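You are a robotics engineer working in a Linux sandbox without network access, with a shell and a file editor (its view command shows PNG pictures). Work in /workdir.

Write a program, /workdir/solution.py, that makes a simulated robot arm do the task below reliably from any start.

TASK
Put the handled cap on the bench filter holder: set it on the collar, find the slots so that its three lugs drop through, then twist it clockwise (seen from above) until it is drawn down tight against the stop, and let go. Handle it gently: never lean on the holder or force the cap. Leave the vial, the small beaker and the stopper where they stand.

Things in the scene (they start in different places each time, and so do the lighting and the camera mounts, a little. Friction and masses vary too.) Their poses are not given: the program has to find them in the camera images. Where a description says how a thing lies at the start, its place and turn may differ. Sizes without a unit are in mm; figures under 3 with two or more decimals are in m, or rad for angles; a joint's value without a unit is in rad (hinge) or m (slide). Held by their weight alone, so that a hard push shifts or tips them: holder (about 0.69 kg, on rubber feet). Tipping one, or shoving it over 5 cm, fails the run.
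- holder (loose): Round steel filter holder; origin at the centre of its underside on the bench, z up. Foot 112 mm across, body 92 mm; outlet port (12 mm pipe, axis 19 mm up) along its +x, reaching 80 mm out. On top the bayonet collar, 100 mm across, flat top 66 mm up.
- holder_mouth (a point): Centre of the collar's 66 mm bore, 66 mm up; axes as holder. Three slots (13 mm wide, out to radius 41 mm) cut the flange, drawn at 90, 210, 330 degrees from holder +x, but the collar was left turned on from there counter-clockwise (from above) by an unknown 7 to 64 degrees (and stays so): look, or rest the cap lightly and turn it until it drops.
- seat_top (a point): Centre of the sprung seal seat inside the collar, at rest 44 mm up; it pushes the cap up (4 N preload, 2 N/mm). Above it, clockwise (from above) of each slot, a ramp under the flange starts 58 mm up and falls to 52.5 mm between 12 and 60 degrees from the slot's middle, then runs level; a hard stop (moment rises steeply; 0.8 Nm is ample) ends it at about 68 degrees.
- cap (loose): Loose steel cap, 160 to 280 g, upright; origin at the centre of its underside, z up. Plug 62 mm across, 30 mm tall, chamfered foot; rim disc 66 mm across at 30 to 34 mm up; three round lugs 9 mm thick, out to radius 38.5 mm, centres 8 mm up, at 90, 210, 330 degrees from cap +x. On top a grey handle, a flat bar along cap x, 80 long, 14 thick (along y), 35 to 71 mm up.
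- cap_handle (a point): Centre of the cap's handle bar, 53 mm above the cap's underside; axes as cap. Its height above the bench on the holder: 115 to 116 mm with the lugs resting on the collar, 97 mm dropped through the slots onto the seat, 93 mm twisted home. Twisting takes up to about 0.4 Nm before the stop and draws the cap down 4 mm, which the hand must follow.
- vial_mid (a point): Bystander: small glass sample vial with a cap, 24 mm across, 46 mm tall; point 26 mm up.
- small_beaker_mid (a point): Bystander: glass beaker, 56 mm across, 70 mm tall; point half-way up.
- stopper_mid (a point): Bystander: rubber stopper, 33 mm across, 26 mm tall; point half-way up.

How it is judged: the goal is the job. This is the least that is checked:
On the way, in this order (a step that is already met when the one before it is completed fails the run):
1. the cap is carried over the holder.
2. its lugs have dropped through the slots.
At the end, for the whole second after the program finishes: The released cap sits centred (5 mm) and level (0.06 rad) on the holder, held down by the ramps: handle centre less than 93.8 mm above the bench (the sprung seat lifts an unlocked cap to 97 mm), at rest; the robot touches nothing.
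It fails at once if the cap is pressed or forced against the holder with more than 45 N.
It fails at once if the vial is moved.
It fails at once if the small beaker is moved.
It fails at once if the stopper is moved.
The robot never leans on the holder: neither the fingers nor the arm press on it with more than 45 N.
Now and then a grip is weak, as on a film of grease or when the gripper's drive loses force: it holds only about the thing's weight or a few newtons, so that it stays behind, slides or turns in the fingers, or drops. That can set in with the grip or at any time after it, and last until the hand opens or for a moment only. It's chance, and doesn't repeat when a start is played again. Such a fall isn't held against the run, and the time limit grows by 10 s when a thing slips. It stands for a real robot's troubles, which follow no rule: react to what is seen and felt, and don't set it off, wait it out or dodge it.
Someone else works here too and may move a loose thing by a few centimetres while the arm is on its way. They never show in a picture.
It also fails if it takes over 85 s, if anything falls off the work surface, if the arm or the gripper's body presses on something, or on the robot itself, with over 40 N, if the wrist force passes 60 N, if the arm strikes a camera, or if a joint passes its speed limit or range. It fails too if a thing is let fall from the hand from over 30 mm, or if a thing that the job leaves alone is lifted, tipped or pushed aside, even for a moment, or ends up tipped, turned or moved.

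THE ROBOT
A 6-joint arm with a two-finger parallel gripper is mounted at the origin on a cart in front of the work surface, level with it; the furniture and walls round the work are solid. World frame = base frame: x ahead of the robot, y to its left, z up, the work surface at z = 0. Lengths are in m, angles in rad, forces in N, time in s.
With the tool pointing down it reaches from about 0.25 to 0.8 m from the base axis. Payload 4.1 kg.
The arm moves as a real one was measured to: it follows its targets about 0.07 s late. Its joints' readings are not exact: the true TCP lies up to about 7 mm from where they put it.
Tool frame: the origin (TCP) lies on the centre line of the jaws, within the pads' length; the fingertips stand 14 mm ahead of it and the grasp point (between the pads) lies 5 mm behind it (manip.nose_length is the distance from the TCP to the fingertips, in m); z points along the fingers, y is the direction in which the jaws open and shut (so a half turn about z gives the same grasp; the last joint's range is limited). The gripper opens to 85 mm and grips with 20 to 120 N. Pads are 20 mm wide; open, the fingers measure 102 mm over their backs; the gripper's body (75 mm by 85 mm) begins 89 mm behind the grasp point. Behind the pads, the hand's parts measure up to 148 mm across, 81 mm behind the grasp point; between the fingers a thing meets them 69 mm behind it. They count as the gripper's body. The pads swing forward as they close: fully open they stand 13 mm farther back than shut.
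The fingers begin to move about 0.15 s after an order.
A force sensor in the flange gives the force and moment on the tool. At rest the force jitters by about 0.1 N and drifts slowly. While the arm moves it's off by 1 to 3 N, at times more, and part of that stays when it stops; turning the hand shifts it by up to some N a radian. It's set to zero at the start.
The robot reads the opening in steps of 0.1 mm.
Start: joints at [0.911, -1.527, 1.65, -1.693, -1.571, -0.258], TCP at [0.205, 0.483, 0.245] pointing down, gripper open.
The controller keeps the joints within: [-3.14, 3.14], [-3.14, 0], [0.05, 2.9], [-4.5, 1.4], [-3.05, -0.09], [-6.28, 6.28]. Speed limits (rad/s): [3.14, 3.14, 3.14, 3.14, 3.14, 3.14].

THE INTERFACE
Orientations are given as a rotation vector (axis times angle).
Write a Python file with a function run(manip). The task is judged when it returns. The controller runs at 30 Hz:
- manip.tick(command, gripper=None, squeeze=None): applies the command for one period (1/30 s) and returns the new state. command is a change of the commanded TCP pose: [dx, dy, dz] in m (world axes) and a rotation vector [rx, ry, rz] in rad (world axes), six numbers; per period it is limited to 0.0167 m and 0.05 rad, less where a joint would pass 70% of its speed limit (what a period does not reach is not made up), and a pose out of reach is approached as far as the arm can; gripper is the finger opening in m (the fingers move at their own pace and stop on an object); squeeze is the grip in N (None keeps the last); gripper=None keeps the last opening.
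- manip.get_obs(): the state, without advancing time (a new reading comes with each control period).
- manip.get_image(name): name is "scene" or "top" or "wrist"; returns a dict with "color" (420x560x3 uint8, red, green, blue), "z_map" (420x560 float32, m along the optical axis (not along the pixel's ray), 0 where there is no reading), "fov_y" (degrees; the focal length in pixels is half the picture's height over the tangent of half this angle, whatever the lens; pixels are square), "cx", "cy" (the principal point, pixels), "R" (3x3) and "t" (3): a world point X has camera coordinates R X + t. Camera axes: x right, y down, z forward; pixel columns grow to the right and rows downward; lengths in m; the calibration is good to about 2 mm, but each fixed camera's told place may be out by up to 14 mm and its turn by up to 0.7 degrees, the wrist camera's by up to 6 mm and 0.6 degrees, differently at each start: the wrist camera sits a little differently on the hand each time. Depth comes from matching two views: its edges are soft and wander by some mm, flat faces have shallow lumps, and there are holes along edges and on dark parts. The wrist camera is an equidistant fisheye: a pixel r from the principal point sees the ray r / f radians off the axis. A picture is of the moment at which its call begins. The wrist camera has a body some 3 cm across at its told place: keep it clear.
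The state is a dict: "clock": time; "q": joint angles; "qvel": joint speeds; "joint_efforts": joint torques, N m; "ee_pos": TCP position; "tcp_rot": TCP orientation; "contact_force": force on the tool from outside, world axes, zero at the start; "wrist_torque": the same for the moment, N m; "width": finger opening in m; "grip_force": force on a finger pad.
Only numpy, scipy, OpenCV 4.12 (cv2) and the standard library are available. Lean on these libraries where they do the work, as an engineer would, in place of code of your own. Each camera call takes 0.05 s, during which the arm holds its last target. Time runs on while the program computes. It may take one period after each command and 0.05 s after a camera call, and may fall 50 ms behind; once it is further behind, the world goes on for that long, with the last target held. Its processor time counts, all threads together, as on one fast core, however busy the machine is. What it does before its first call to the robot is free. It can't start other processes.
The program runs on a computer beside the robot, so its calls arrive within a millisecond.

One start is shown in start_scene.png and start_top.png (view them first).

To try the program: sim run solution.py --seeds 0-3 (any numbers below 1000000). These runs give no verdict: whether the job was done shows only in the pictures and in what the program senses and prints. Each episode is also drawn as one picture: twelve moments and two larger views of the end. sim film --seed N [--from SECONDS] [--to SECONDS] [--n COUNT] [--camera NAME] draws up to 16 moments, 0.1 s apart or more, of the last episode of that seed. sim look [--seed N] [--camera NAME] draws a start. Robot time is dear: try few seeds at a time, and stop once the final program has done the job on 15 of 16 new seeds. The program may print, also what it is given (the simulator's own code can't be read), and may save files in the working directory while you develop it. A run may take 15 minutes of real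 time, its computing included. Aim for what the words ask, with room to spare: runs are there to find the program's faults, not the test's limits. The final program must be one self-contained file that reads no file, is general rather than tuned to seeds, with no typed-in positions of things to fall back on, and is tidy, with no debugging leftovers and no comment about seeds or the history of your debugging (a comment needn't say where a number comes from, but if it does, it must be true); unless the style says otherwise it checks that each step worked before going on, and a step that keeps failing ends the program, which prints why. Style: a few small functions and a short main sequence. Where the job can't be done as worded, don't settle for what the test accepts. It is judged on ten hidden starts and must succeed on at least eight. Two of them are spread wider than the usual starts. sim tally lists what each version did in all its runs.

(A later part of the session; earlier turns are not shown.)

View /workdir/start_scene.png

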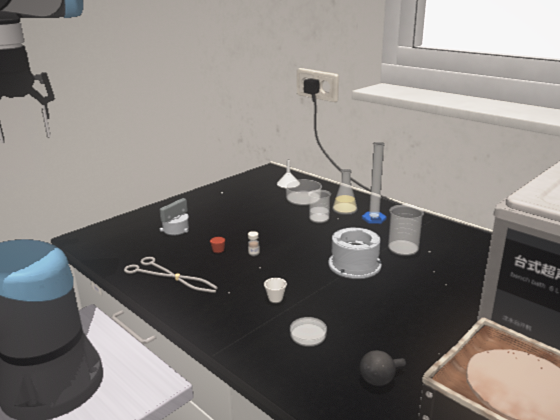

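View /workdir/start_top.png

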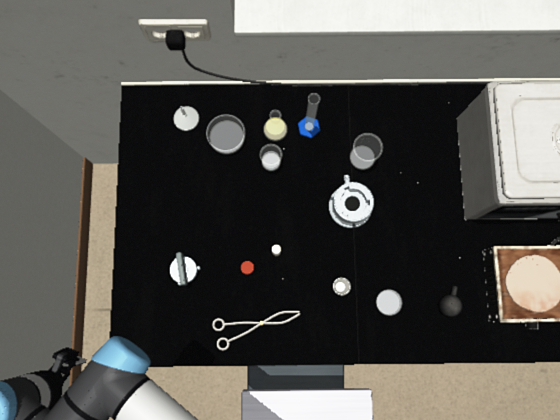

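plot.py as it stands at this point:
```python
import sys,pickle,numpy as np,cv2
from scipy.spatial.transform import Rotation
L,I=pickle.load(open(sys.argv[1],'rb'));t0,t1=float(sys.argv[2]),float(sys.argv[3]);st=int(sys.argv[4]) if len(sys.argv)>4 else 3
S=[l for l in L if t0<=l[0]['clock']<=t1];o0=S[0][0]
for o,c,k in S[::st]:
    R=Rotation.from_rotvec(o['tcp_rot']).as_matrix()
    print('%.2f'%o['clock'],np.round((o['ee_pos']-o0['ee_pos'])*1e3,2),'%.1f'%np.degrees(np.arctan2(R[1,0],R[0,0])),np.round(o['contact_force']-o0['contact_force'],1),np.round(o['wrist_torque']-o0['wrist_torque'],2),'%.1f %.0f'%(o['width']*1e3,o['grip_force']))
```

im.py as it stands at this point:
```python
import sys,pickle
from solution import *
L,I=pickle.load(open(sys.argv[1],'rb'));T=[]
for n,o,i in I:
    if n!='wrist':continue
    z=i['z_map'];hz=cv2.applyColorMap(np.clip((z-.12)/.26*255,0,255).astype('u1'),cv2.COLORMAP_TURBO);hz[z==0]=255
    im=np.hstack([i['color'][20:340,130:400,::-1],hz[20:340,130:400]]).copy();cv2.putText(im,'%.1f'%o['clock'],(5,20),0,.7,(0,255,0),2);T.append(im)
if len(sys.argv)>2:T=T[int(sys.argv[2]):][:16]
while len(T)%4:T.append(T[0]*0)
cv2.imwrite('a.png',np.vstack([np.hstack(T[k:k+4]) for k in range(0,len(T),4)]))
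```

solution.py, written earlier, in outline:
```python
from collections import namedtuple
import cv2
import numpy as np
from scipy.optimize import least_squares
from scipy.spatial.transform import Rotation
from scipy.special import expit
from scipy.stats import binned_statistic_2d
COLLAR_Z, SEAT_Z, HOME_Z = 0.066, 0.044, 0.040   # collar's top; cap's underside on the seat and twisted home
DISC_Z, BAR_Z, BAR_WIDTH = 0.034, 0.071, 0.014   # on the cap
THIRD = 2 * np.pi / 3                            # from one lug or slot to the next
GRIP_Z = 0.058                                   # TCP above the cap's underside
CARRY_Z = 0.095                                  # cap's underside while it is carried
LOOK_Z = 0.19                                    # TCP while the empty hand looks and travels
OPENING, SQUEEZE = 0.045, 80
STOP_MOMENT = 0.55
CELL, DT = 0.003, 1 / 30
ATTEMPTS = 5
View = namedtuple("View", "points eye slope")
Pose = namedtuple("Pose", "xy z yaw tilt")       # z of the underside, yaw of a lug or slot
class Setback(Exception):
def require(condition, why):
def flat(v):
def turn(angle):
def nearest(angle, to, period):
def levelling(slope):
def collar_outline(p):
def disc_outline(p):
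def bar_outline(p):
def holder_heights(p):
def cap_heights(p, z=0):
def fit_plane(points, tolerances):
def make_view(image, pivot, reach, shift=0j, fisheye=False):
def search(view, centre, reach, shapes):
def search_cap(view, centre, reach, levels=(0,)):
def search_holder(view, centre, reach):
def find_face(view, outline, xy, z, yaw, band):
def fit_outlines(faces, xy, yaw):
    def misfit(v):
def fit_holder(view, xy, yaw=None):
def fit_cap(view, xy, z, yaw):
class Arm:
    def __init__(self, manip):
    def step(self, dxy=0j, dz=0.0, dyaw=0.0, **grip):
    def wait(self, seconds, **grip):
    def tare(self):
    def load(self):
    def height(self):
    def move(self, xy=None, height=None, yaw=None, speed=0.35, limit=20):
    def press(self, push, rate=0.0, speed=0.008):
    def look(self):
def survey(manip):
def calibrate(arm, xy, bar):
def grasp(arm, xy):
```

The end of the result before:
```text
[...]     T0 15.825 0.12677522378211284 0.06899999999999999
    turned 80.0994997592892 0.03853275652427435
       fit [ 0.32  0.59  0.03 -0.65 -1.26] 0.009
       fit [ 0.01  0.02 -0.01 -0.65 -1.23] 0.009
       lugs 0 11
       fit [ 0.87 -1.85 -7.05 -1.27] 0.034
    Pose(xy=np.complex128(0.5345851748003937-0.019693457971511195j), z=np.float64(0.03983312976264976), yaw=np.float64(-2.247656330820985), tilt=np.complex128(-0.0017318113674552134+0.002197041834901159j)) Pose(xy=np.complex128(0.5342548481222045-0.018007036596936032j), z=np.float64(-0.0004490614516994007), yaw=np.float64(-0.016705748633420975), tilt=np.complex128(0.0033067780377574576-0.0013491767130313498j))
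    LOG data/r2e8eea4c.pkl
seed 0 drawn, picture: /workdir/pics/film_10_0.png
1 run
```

```bash
cd /workdir; python3 plot.py data/r2e8eea4c.pkl 15.8 31 4; python3 im.py data/r2e8eea4c.pkl 4
```

View /workdir/a.png

View /workdir/pics/film_10_0.png

```text
15.82 [0. 0. 0.] 41.3 [0. 0. 0.] [0. 0. 0.] 9.1 80
15.96 [ 0.02 -0.01 -0.55] 41.3 [-0.1  0.5  0.3] [ 0.02  0.01 -0.  ] 9.1 80
16.09 [-0.    0.01 -1.64] 41.3 [-0.5  0.6  0.6] [0.02 0.02 0.01] 9.1 80
16.23 [-0.   0.  -2.7] 41.3 [-0.5  0.2  0.5] [ 0.01  0.01 -0.  ] 9.1 80
16.36 [ 0.    0.   -3.77] 41.3 [-1.3 -0.   0.9] [0.   0.06 0.02] 9.1 80
16.49 [ 0.   -0.   -4.83] 41.3 [-0.5  0.   0.3] [0.01 0.03 0.01] 9.1 80
16.62 [-0.01  0.01 -5.91] 41.3 [-0.9  0.4  0.2] [0.01 0.03 0.  ] 9.1 80
16.76 [-0.    0.   -6.97] 41.3 [-1.1  0.7 -0. ] [0.02 0.04 0.  ] 9.1 80
16.89 [-0.    0.   -8.04] 41.3 [-0.2 -0.4  0.4] [-0.01  0.01  0.01] 9.1 80
17.02 [-0.01  0.01 -9.11] 41.3 [-0.9 -0.5  0.9] [-0.    0.04 -0.  ] 9.1 80
17.16 [-0.000e+00  1.000e-02 -1.017e+01] 41.3 [-1.  -0.1  0.9] [0.01 0.04 0.02] 9.1 80
17.29 [-0.000e+00  1.000e-02 -1.123e+01] 41.3 [-0.7 -0.8  0.3] [-0.01  0.02  0.01] 9.1 80
17.43 [-1.00e-02  1.00e-02 -1.23e+01] 41.3 [-0.9 -0.8  0.3] [-0.02  0.03  0.01] 9.1 80
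17.56 [-1.000e-02  1.000e-02 -1.337e+01] 41.3 [-1.6 -1.2 -0.6] [-0.05  0.05  0.02] 9.1 80
17.69 [ -0.02   0.   -14.44] 41.3 [-1.6 -0.3 -0.5] [-0.02  0.06  0.02] 9.1 80
17.82 [-1.000e-02  0.000e+00 -1.551e+01] 41.3 [-1.2  0.2  0.3] [0.01 0.06 0.01] 9.1 80
17.96 [ -0.     0.   -16.57] 41.3 [-0.8  0.   0.4] [-0.    0.02  0.01] 9.1 80
18.09 [-1.000e-02  0.000e+00 -1.764e+01] 41.3 [-0.8  0.   1.2] [0.   0.01 0.01] 9.1 80
18.23 [-1.00e-02  1.00e-02 -1.87e+01] 41.3 [-1.  -0.6  0.3] [0.   0.03 0.  ] 9.1 80
18.36 [-1.000e-02  1.000e-02 -1.977e+01] 41.3 [-0.8 -0.7  0.6] [-0.02  0.02  0.  ] 9.1 80
18.49 [-1.000e-02  1.000e-02 -2.083e+01] 41.3 [-0.4 -0.4  1. ] [-0.01  0.02  0.01] 9.1 80
18.62 [-1.00e-02  0.00e+00 -2.19e+01] 41.3 [-1.   0.1 -0.1] [0.   0.04 0.01] 9.1 80
18.76 [-1.000e-02  0.000e+00 -2.297e+01] 41.3 [-1.3  0.1  0.4] [-0.01  0.06  0.02] 9.1 80
18.89 [-2.000e-02  2.000e-02 -2.404e+01] 41.3 [-0.2 -0.4  0.6] [-0.02  0.02  0.01] 9.1 80
19.02 [-2.00e-02  0.00e+00 -2.51e+01] 41.3 [-0.3 -0.8  0.2] [-0.02 -0.    0.01] 9.1 80
19.16 [  0.08  -0.   -25.97] 41.3 [-1.9  0.4  4.8] [0.14 0.47 0.01] 9.1 81
19.29 [  0.1    0.   -26.57] 41.3 [-2.7  0.5  5.5] [ 0.2   0.61 -0.  ] 9.1 81
19.43 [  0.12  -0.   -27.  ] 41.3 [-2.9  0.8  6.4] [0.2  0.7  0.01] 9.1 81
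19.56 [  0.13  -0.   -27.29] 41.3 [-2.5  0.9  7.5] [ 0.24  0.75 -0.  ] 9.1 81
19.69 [ 1.300e-01 -1.000e-02 -2.744e+01] 41.3 [-2.6  1.   7.8] [0.25 0.79 0.01] 9.1 81
19.82 [  0.14  -0.   -27.48] 41.3 [-3.   1.1  7.9] [0.25 0.78 0.02] 9.1 81
19.96 [ 1.300e-01 -1.000e-02 -2.749e+01] 41.3 [-2.8  1.2  8.1] [0.24 0.79 0.  ] 9.1 81
20.09 [  0.13  -0.   -27.48] 41.3 [-2.8  1.2  8. ] [0.24 0.77 0.01] 9.1 81
20.23 [  0.12  -0.   -27.48] 41.3 [-2.9  1.3  7.9] [ 0.24  0.77 -0.01] 9.1 81
20.36 [ 1.20e-01  1.00e-02 -2.75e+01] 41.3 [-2.8  1.4  8. ] [0.24 0.76 0.01] 9.1 81
20.49 [  0.12   0.   -27.5 ] 41.3 [-2.9  1.   7.7] [0.25 0.77 0.  ] 9.1 81
20.62 [ 1.200e-01  1.000e-02 -2.753e+01] 41.3 [-2.7  1.4  7.9] [0.23 0.77 0.  ] 9.1 81
20.76 [  0.12   0.   -27.53] 41.3 [-2.2  1.   8. ] [0.25 0.76 0.01] 9.1 81
20.89 [  0.13  -0.   -27.56] 41.0 [-2.6  0.5  7.7] [0.19 0.64 0.05] 9.1 81
21.02 [  0.29  -0.04 -27.86] 38.9 [-1.7  0.8  8.6] [0.12 0.33 0.05] 9.1 81
21.16 [  0.36  -0.07 -28.09] 36.6 [-1.  -0.1  9.1] [0.07 0.24 0.06] 9.1 81
21.29 [  0.41  -0.1  -28.21] 34.3 [-0.9  0.7  8.7] [0.05 0.21 0.08] 9.1 81
21.43 [  0.42  -0.11 -28.32] 32.0 [0.3 0.6 9. ] [0.03 0.13 0.05] 9.1 81
21.56 [  0.45  -0.12 -28.43] 29.7 [-0.1 -0.6  8.5] [-0.03  0.14  0.05] 9.1 81
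21.69 [  0.46  -0.12 -28.64] 27.4 [-0.6 -0.6 10.1] [-0.01  0.16  0.06] 9.1 81
21.82 [  0.48  -0.13 -28.68] 25.1 [ 0.6 -1.  10.3] [-0.01  0.14  0.07] 9.1 81
21.96 [  0.48  -0.13 -28.61] 22.8 [ 0.1 -0.5  9.6] [-0.04  0.14  0.06] 9.1 81
22.09 [  0.48  -0.14 -28.59] 20.6 [ 0.2 -1.5 10. ] [-0.06  0.11  0.06] 9.1 81
22.23 [  0.48  -0.14 -28.6 ] 18.3 [ 0.5 -1.2  9.3] [-0.06  0.11  0.05] 9.1 81
22.36 [  0.48  -0.13 -28.69] 16.0 [ 0.4 -1.1 10.6] [-0.05  0.11  0.06] 9.1 81
22.49 [  0.49  -0.14 -28.67] 13.7 [ 0.5 -2.1  9.7] [-0.1   0.11  0.04] 9.1 81
22.62 [  0.49  -0.15 -28.67] 11.4 [ 0.7 -2.8  9.5] [-0.1   0.1   0.04] 9.1 81
22.76 [  0.48  -0.15 -28.71] 9.1 [ 0.5 -2.2 10.5] [-0.09  0.09  0.05] 9.1 81
22.89 [  0.49  -0.16 -28.73] 6.8 [ 1.5 -1.9 10.5] [-0.09  0.09  0.03] 9.1 81
23.02 [  0.5   -0.16 -28.69] 4.5 [ 0.7 -3.6 10.2] [-0.16  0.09  0.03] 9.1 81
23.16 [  0.5   -0.2  -28.64] 2.2 [ 0.6 -2.8  9.6] [-0.06  0.1   0.03] 9.1 81
23.29 [  0.51  -0.23 -28.63] -0.1 [ 1.2 -2.7  9.8] [-0.09  0.09  0.03] 9.1 81
23.43 [  0.51  -0.25 -28.65] -2.4 [ 1.5 -3.6 10.1] [-0.09  0.1   0.02] 9.1 81
23.56 [  0.53  -0.3  -28.64] -4.7 [ 2.1 -4.   9.9] [-0.08  0.09  0.01] 9.1 81
23.69 [  0.56  -0.36 -28.67] -6.9 [ 0.  -4.6 10.3] [0.   0.1  0.04] 9.1 81
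23.82 [  0.58  -0.45 -28.81] -9.2 [ 2.5 -3.4  8.6] [ 0.13 -0.05  0.07] 9.1 81
23.96 [  0.63  -0.52 -29.08] -11.5 [ 2.1 -3.1  8.6] [0.18 0.05 0.04] 9.1 81
24.09 [  0.68  -0.61 -29.32] -13.3 [ 1.8 -4.2  9.4] [0.18 0.14 0.04] 9.1 81
24.23 [  0.73  -0.69 -29.4 ] -13.9 [ 2.2 -3.8 10.8] [0.29 0.17 0.04] 9.1 82
24.36 [  0.75  -0.74 -29.42] -14.5 [ 1.8 -3.8  9.6] [0.37 0.1  0.07] 9.1 81
24.49 [  0.77  -0.8  -29.49] -15.2 [ 0.9 -3.2  9.5] [0.47 0.17 0.09] 9.1 81
24.62 [  0.77  -0.85 -29.57] -15.8 [ 1.3 -2.8  9.9] [0.48 0.2  0.09] 9.1 81
24.76 [  0.78  -0.88 -29.6 ] -16.4 [-0.3 -2.6  9.2] [0.42 0.23 0.09] 9.1 81
24.89 [  0.79  -0.9  -29.67] -17.0 [ 0.1 -3.1  9.7] [0.37 0.31 0.08] 9.1 81
25.02 [  0.79  -0.92 -29.69] -17.6 [ 0.9 -3.9  9.7] [0.34 0.3  0.06] 9.1 82
25.16 [  0.81  -0.97 -29.7 ] -18.2 [ 0.7 -3.6 10.2] [0.42 0.32 0.07] 9.1 82
25.29 [  0.82  -1.   -29.71] -18.8 [ 0.6 -3.4 10.8] [0.46 0.32 0.06] 9.1 82
25.43 [  0.83  -1.03 -29.67] -19.4 [ 1.2 -3.3  9.6] [0.47 0.22 0.07] 9.1 82
25.56 [  0.86  -1.05 -29.68] -20.0 [ 0.5 -3.3 10.3] [0.49 0.22 0.08] 9.1 82
25.69 [  0.86  -1.08 -29.65] -20.7 [ 1.1 -3.4 10.2] [0.53 0.13 0.09] 9.1 81
25.82 [  0.86  -1.08 -29.65] -21.3 [ 1.  -3.3  9.3] [0.6  0.07 0.11] 9.1 81
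25.96 [  0.89  -1.1  -29.67] -21.9 [ 1.2 -3.7 10.2] [0.62 0.08 0.1 ] 9.1 81
26.09 [  0.91  -1.12 -29.65] -22.5 [ 1.6 -3.4  9.5] [0.68 0.01 0.1 ] 9.1 81
26.23 [  0.94  -1.14 -29.68] -23.1 [ 1.1 -3.  10.1] [0.77 0.1  0.1 ] 9.1 81
26.36 [  0.98  -1.15 -29.71] -23.7 [ 1.  -3.2  9.9] [0.83 0.09 0.09] 9.1 81
26.49 [  1.01  -1.16 -29.69] -24.3 [ 1.  -3.  10.3] [0.87 0.06 0.1 ] 9.1 81
26.62 [  0.99  -1.16 -29.7 ] -24.9 [ 0.8 -3.6  9.7] [0.88 0.13 0.15] 9.1 82
26.76 [  0.97  -1.15 -29.7 ] -25.5 [ 0.7 -3.3  9.6] [0.94 0.21 0.27] 9.1 82
26.89 [  0.96  -1.17 -29.7 ] -26.1 [ 0.3 -3.1 10. ] [0.81 0.25 0.33] 9.1 82
27.02 [  0.96  -1.27 -29.7 ] -26.7 [ 0.7 -3.7  9.9] [0.67 0.23 0.33] 9.1 82
27.16 [  0.98  -1.36 -29.71] -27.4 [ 0.9 -3.8 10.4] [0.59 0.27 0.36] 9.1 82
27.29 [  0.99  -1.46 -29.68] -28.0 [ 1.5 -3.8  9.1] [0.5  0.19 0.34] 9.1 82
27.43 [  1.02  -1.55 -29.72] -28.6 [ 1.  -3.7 10.9] [0.53 0.33 0.37] 9.1 82
27.56 [  1.02  -1.64 -29.68] -29.2 [ 0.8 -4.3  9.5] [0.44 0.18 0.34] 9.1 82
27.69 [  1.04  -1.74 -29.68] -29.8 [ 0.5 -4.2  9.5] [0.44 0.27 0.35] 9.1 82
27.82 [  1.06  -1.85 -29.71] -30.4 [-0.3 -4.5 10.2] [0.45 0.32 0.37] 9.1 82
27.96 [  1.06  -1.96 -29.69] -31.0 [-0.1 -4.6  9.6] [0.46 0.23 0.35] 9.1 82
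28.09 [  1.06  -2.08 -29.71] -31.6 [ 0.6 -4.2 10. ] [0.5  0.23 0.35] 9.1 82
28.23 [  1.07  -2.2  -29.69] -32.2 [ 0.2 -4.5  9.8] [0.48 0.24 0.35] 9.1 82
28.36 [  1.09  -2.31 -29.7 ] -32.9 [ 0.9 -4.3 10.5] [0.48 0.23 0.35] 9.1 82
28.49 [  1.09  -2.42 -29.69] -33.5 [ 1.2 -4.7  9.7] [0.49 0.19 0.34] 9.1 82
28.62 [  1.12  -2.57 -29.7 ] -34.1 [ 1.  -4.   9.6] [0.55 0.25 0.34] 9.1 82
28.76 [  1.14  -2.69 -29.7 ] -34.7 [ 0.9 -3.6 10.5] [0.55 0.25 0.35] 9.1 82
28.89 [  1.16  -2.79 -29.68] -35.3 [ 0.4 -4.6 10.2] [0.46 0.26 0.35] 9.1 82
29.02 [  1.16  -2.91 -29.69] -35.9 [ 0.5 -4.1  9.9] [0.48 0.22 0.34] 9.1 82
29.16 [  1.17  -3.03 -29.71] -36.5 [ 0.7 -5.4 10.5] [0.51 0.28 0.35] 9.1 82
29.29 [  1.19  -3.19 -29.7 ] -37.1 [ 0.4 -4.9  9.6] [0.61 0.26 0.34] 9.1 82
29.43 [  1.2   -3.34 -29.7 ] -37.7 [ 0.3 -4.3  9.5] [0.64 0.23 0.33] 9.1 82
29.56 [  1.23  -3.48 -29.71] -38.4 [-0.4 -4.1 10.1] [0.62 0.31 0.35] 9.1 82
29.69 [  1.23  -3.57 -29.7 ] -38.8 [ 0.6 -4.7  9.6] [0.59 0.25 0.33] 9.1 82
29.82 [  1.23  -3.57 -29.7 ] -38.8 [ 0.5 -4.4  9.8] [0.59 0.25 0.36] 9.1 82
29.96 [  1.23  -3.57 -29.71] -38.8 [ 0.6 -4.4  9.5] [0.6  0.24 0.36] 9.1 82
30.09 [  1.06  -3.6  -29.96] -38.8 [ 0.8 -7.9  1.9] [-0.32  0.05 -0.06] 15.1 0
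30.23 [  0.88  -3.81 -30.22] -38.8 [ 1.3 -6.9  2.9] [-0.24 -0.03 -0.06] 35.1 0
30.36 [  0.88  -3.82 -30.22] -38.8 [ 1.1 -7.2  2.8] [-0.24 -0.04 -0.07] 44.9 0
30.49 [  0.88  -3.82 -30.23] -38.8 [ 1.4 -6.8  3.2] [-0.24 -0.04 -0.06] 45.1 0
30.62 [  0.88  -3.82 -30.23] -38.8 [ 1.1 -7.1  2.8] [-0.24 -0.04 -0.06] 45.1 0
30.76 [  0.79  -3.8  -29.92] -38.8 [ 1.  -7.1  2.4] [-0.24 -0.05 -0.06] 45.1 0
30.89 [  0.59  -3.76 -19.5 ] -38.8 [ 0.3 -7.8  2. ] [-0.26 -0.02 -0.07] 45.1 0
```

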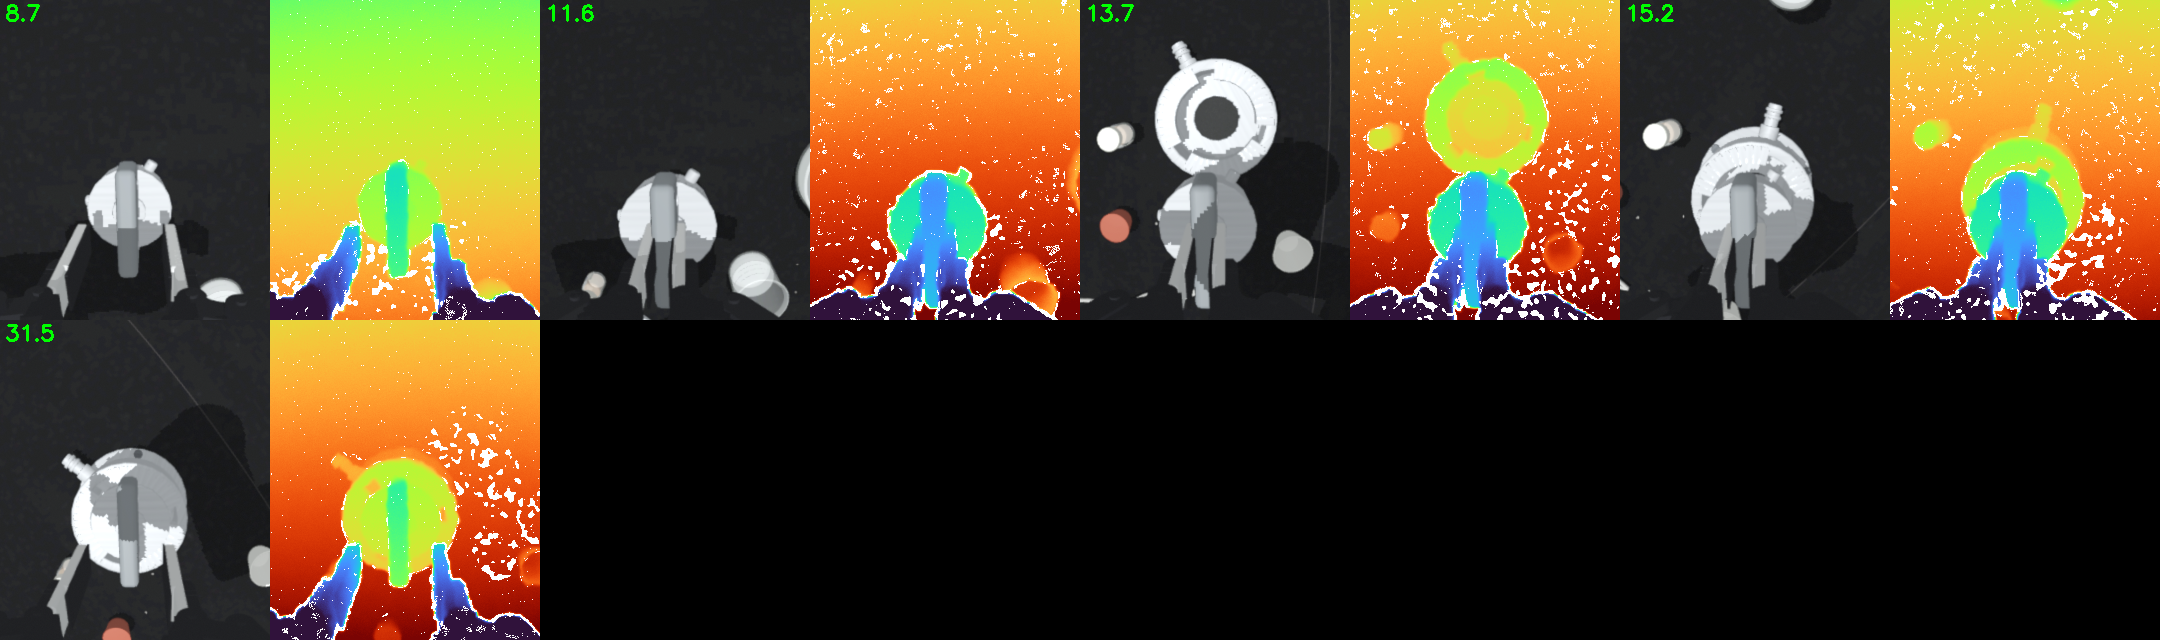

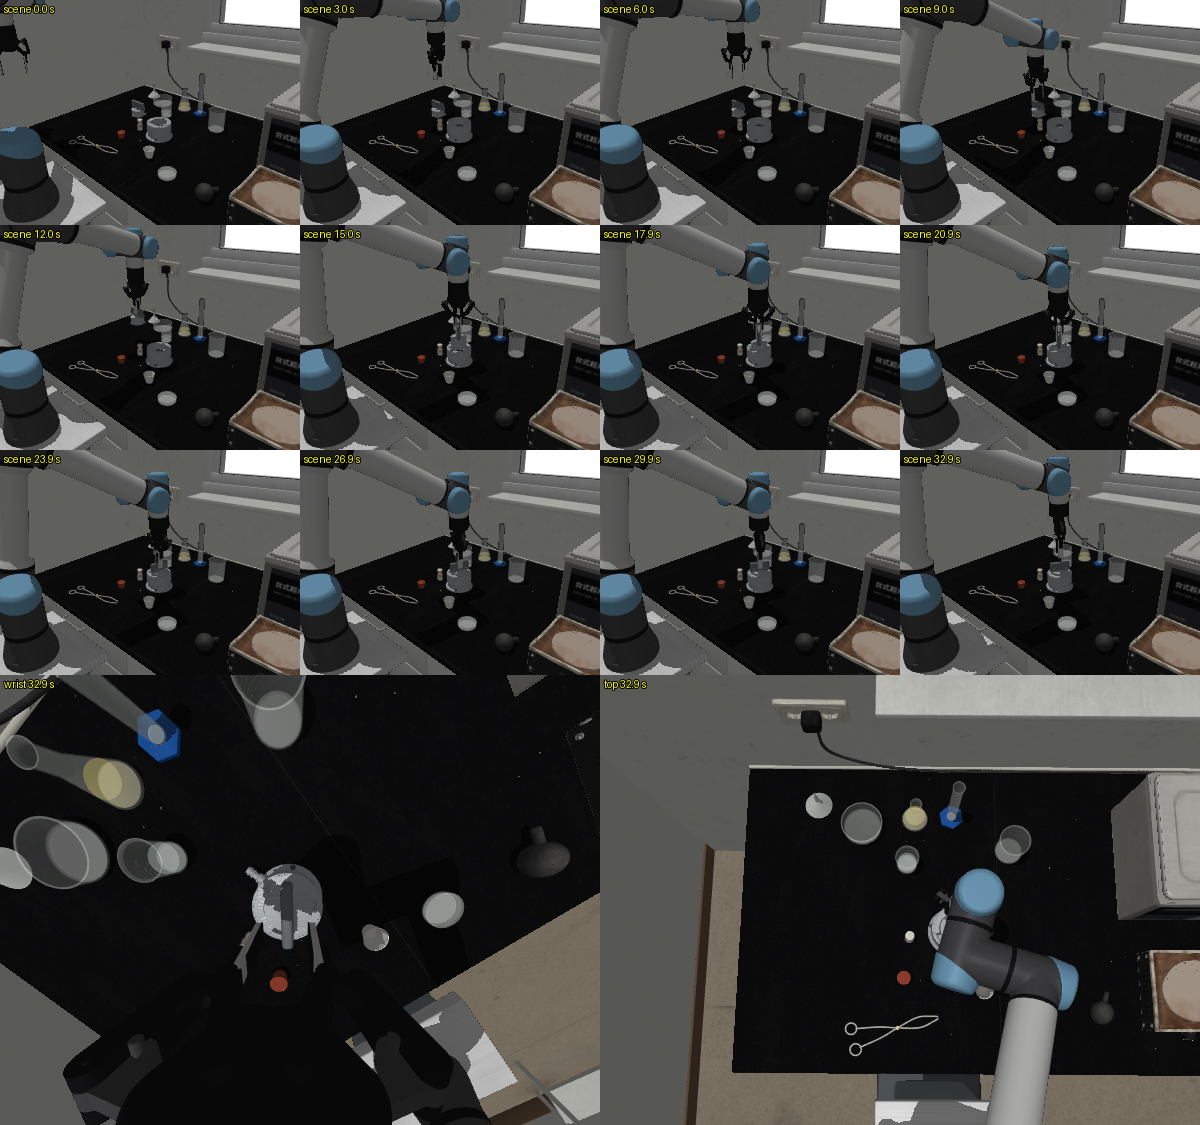

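```bash
cd /workdir; cat > t3.py <<'E'
import solution as S
from solution import *
import pickle,glob
ims=[pickle.load(open(f'data/s{s}.pkl','rb'))['top'] for s in range(6)]+[pickle.load(open(f,'rb'))[1][0][2] for f in glob.glob('data/r*.pkl')]
for im in ims:
    v,_=make_view(im,np.array([.55,0,0]),.5)
    sh={(0,y):lambda p,y=y:cap_heights(p*turn(-y),0) for y in np.radians(np.arange(0,180,10))}
    out=[]
    for k in range(3):
        m,xy,_=search(v,.55+0j,.5,sh);out.append((round(float(m)*1e3,1),np.round(xy,3).item()))
        v=v._replace(points=v.points[abs(flat(v.points)-xy)>.045])
    print(out)
v,_=make_view(ims[0],np.array([.55,0,0]),.5);P=v.points
for nm,c in (('cyl',.79+0j),('flask',.79+.08j),('beaker',.73-.15j)):
    Q=P[abs(flat(P)-c)<.06];Q=Q[Q[:,2]>Q[:,2].max()-.015];print(nm,Q.mean(0))
E
python3 t3.py
```

```text
[(8.4, (0.553+0.321j)), (12.4, (0.841+0.072j)), (12.5, (0.364-0.366j))]
[(8.7, (0.502-0.048j)), (13.1, (0.832+0.057j)), (15.4, (0.355-0.372j))]
[(8.9, (0.631+0.201j)), (14.6, (0.841+0.072j)), (15.7, (0.349-0.36j))]
[(9.3, (0.541-0.075j)), (14.5, (0.823+0.09j)), (16.4, (0.724-0.027j))]
[(8.9, (0.661+0.039j)), (13.6, (0.832+0.066j)), (14.6, (0.352-0.354j))]
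[(9.3, (0.544+0.36j)), (14.1, (0.82+0.069j)), (15.8, (0.346-0.363j))]
[(10.3, (0.634+0.201j)), (14.3, (0.835+0.069j)), (16.0, (0.724+0.084j))]
[(10.3, (0.634+0.201j)), (14.3, (0.835+0.069j)), (16.0, (0.724+0.084j))]
cyl [ 0.83794115 -0.01807701  0.17168784]
flask [0.8323114  0.07009897 0.07999362]
beaker [ 0.76996358 -0.16936062  0.07041595]
```

```bash
cd /workdir; cat > t3.py <<'E'
import solution as S
from solution import *
import pickle,glob
ims=[pickle.load(open(f'data/s{s}.pkl','rb'))['top'] for s in range(6)]+[pickle.load(open(f,'rb'))[1][0][2] for f in glob.glob('data/r*.pkl')][:1]
for mode in (0,1,2):
 for im in ims:
    v,_=make_view(im,np.array([.55,0,0]),.5)
    g=cv2.cvtColor(im['color'],cv2.COLOR_RGB2GRAY);thr=cv2.threshold(g,0,255,cv2.THRESH_OTSU)[0]*[0,.7,1][mode]
    v.points[g[im['z_map']>0]<thr,2]=0
    v=v._replace(points=v.points[abs(flat(v.points))<.82])
    sh={(0,y):lambda p,y=y:cap_heights(p*turn(-y),0) for y in np.radians(np.arange(0,180,10))}
    out=[]
    h=search(v,.55+0j,.5,{0:holder_heights})[0]
    for k in range(3):
        m,xy,_=search(v,.55+0j,.5,sh);out.append((round(float(m)*1e3,1),np.round(xy,3).item()))
        v=v._replace(points=v.points[abs(flat(v.points)-xy)>.045])
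    print(mode,thr,out,h)
E
python3 t3.py
```

```text
0 0.0 [(8.4, (0.553+0.321j)), (12.5, (0.364-0.366j)), (18.4, (0.757+0.033j))] 0.010172332
0 0.0 [(8.7, (0.502-0.048j)), (15.4, (0.355-0.372j)), (16.1, (0.742+0.099j))] 0.0102545945
0 0.0 [(8.9, (0.631+0.201j)), (15.7, (0.349-0.36j)), (18.0, (0.724+0.087j))] 0.009847106
0 0.0 [(9.3, (0.541-0.075j)), (16.4, (0.724-0.027j)), (16.4, (0.343-0.351j))] 0.009949419
0 0.0 [(8.9, (0.661+0.039j)), (14.6, (0.352-0.354j)), (15.2, (0.694+0.21j))] 0.010481767
0 0.0 [(9.3, (0.544+0.36j)), (15.8, (0.346-0.363j)), (16.3, (0.748-0.069j))] 0.00975331
0 0.0 [(10.3, (0.634+0.201j)), (16.0, (0.724+0.084j)), (16.3, (0.352-0.366j))] 0.009526257
1 83.3 [(8.7, (0.556+0.321j)), (19.1, (0.745-0.144j)), (22.0, (0.769-0.003j))] 0.01765814
1 61.599999999999994 [(8.4, (0.502-0.048j)), (17.6, (0.739+0.096j)), (20.3, (0.727-0.156j))] 0.01625578
1 60.9 [(9.9, (0.634+0.201j)), (18.8, (0.721-0.141j)), (20.5, (0.721+0.081j))] 0.016573785
1 62.99999999999999 [(10.0, (0.544-0.072j)), (19.9, (0.724-0.03j)), (21.2, (0.712-0.141j))] 0.016944006
1 84.69999999999999 [(12.6, (0.664+0.039j)), (19.6, (0.733-0.144j)), (20.9, (0.697+0.204j))] 0.016709303
1 86.8 [(12.0, (0.544+0.36j)), (20.5, (0.802+0.072j)), (21.4, (0.712-0.147j))] 0.017472645
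1 60.9 [(9.5, (0.634+0.198j)), (17.9, (0.721+0.087j)), (21.4, (0.574-0.039j))] 0.015872696
2 119.0 [(14.9, (0.553+0.324j)), (19.4, (0.745-0.144j)), (22.4, (0.61-0.033j))] 0.02234746
2 88.0 [(10.0, (0.502-0.048j)), (18.6, (0.73-0.156j)), (21.7, (0.739+0.096j))] 0.016990138
2 87.0 [(11.1, (0.634+0.198j)), (18.5, (0.724-0.144j)), (22.8, (0.568-0.048j))] 0.017008156
2 90.0 [(11.5, (0.544-0.075j)), (20.6, (0.715-0.141j)), (21.5, (0.658+0.069j))] 0.018343832
2 121.0 [(14.1, (0.664+0.039j)), (19.6, (0.733-0.144j)), (21.3, (0.667+0.201j))] 0.01757614
2 124.0 [(14.2, (0.544+0.36j)), (21.1, (0.802+0.072j)), (21.5, (0.712-0.147j))] 0.018560791
2 87.0 [(11.2, (0.634+0.198j)), (21.0, (0.721+0.087j)), (21.3, (0.574-0.039j))] 0.016346186
```

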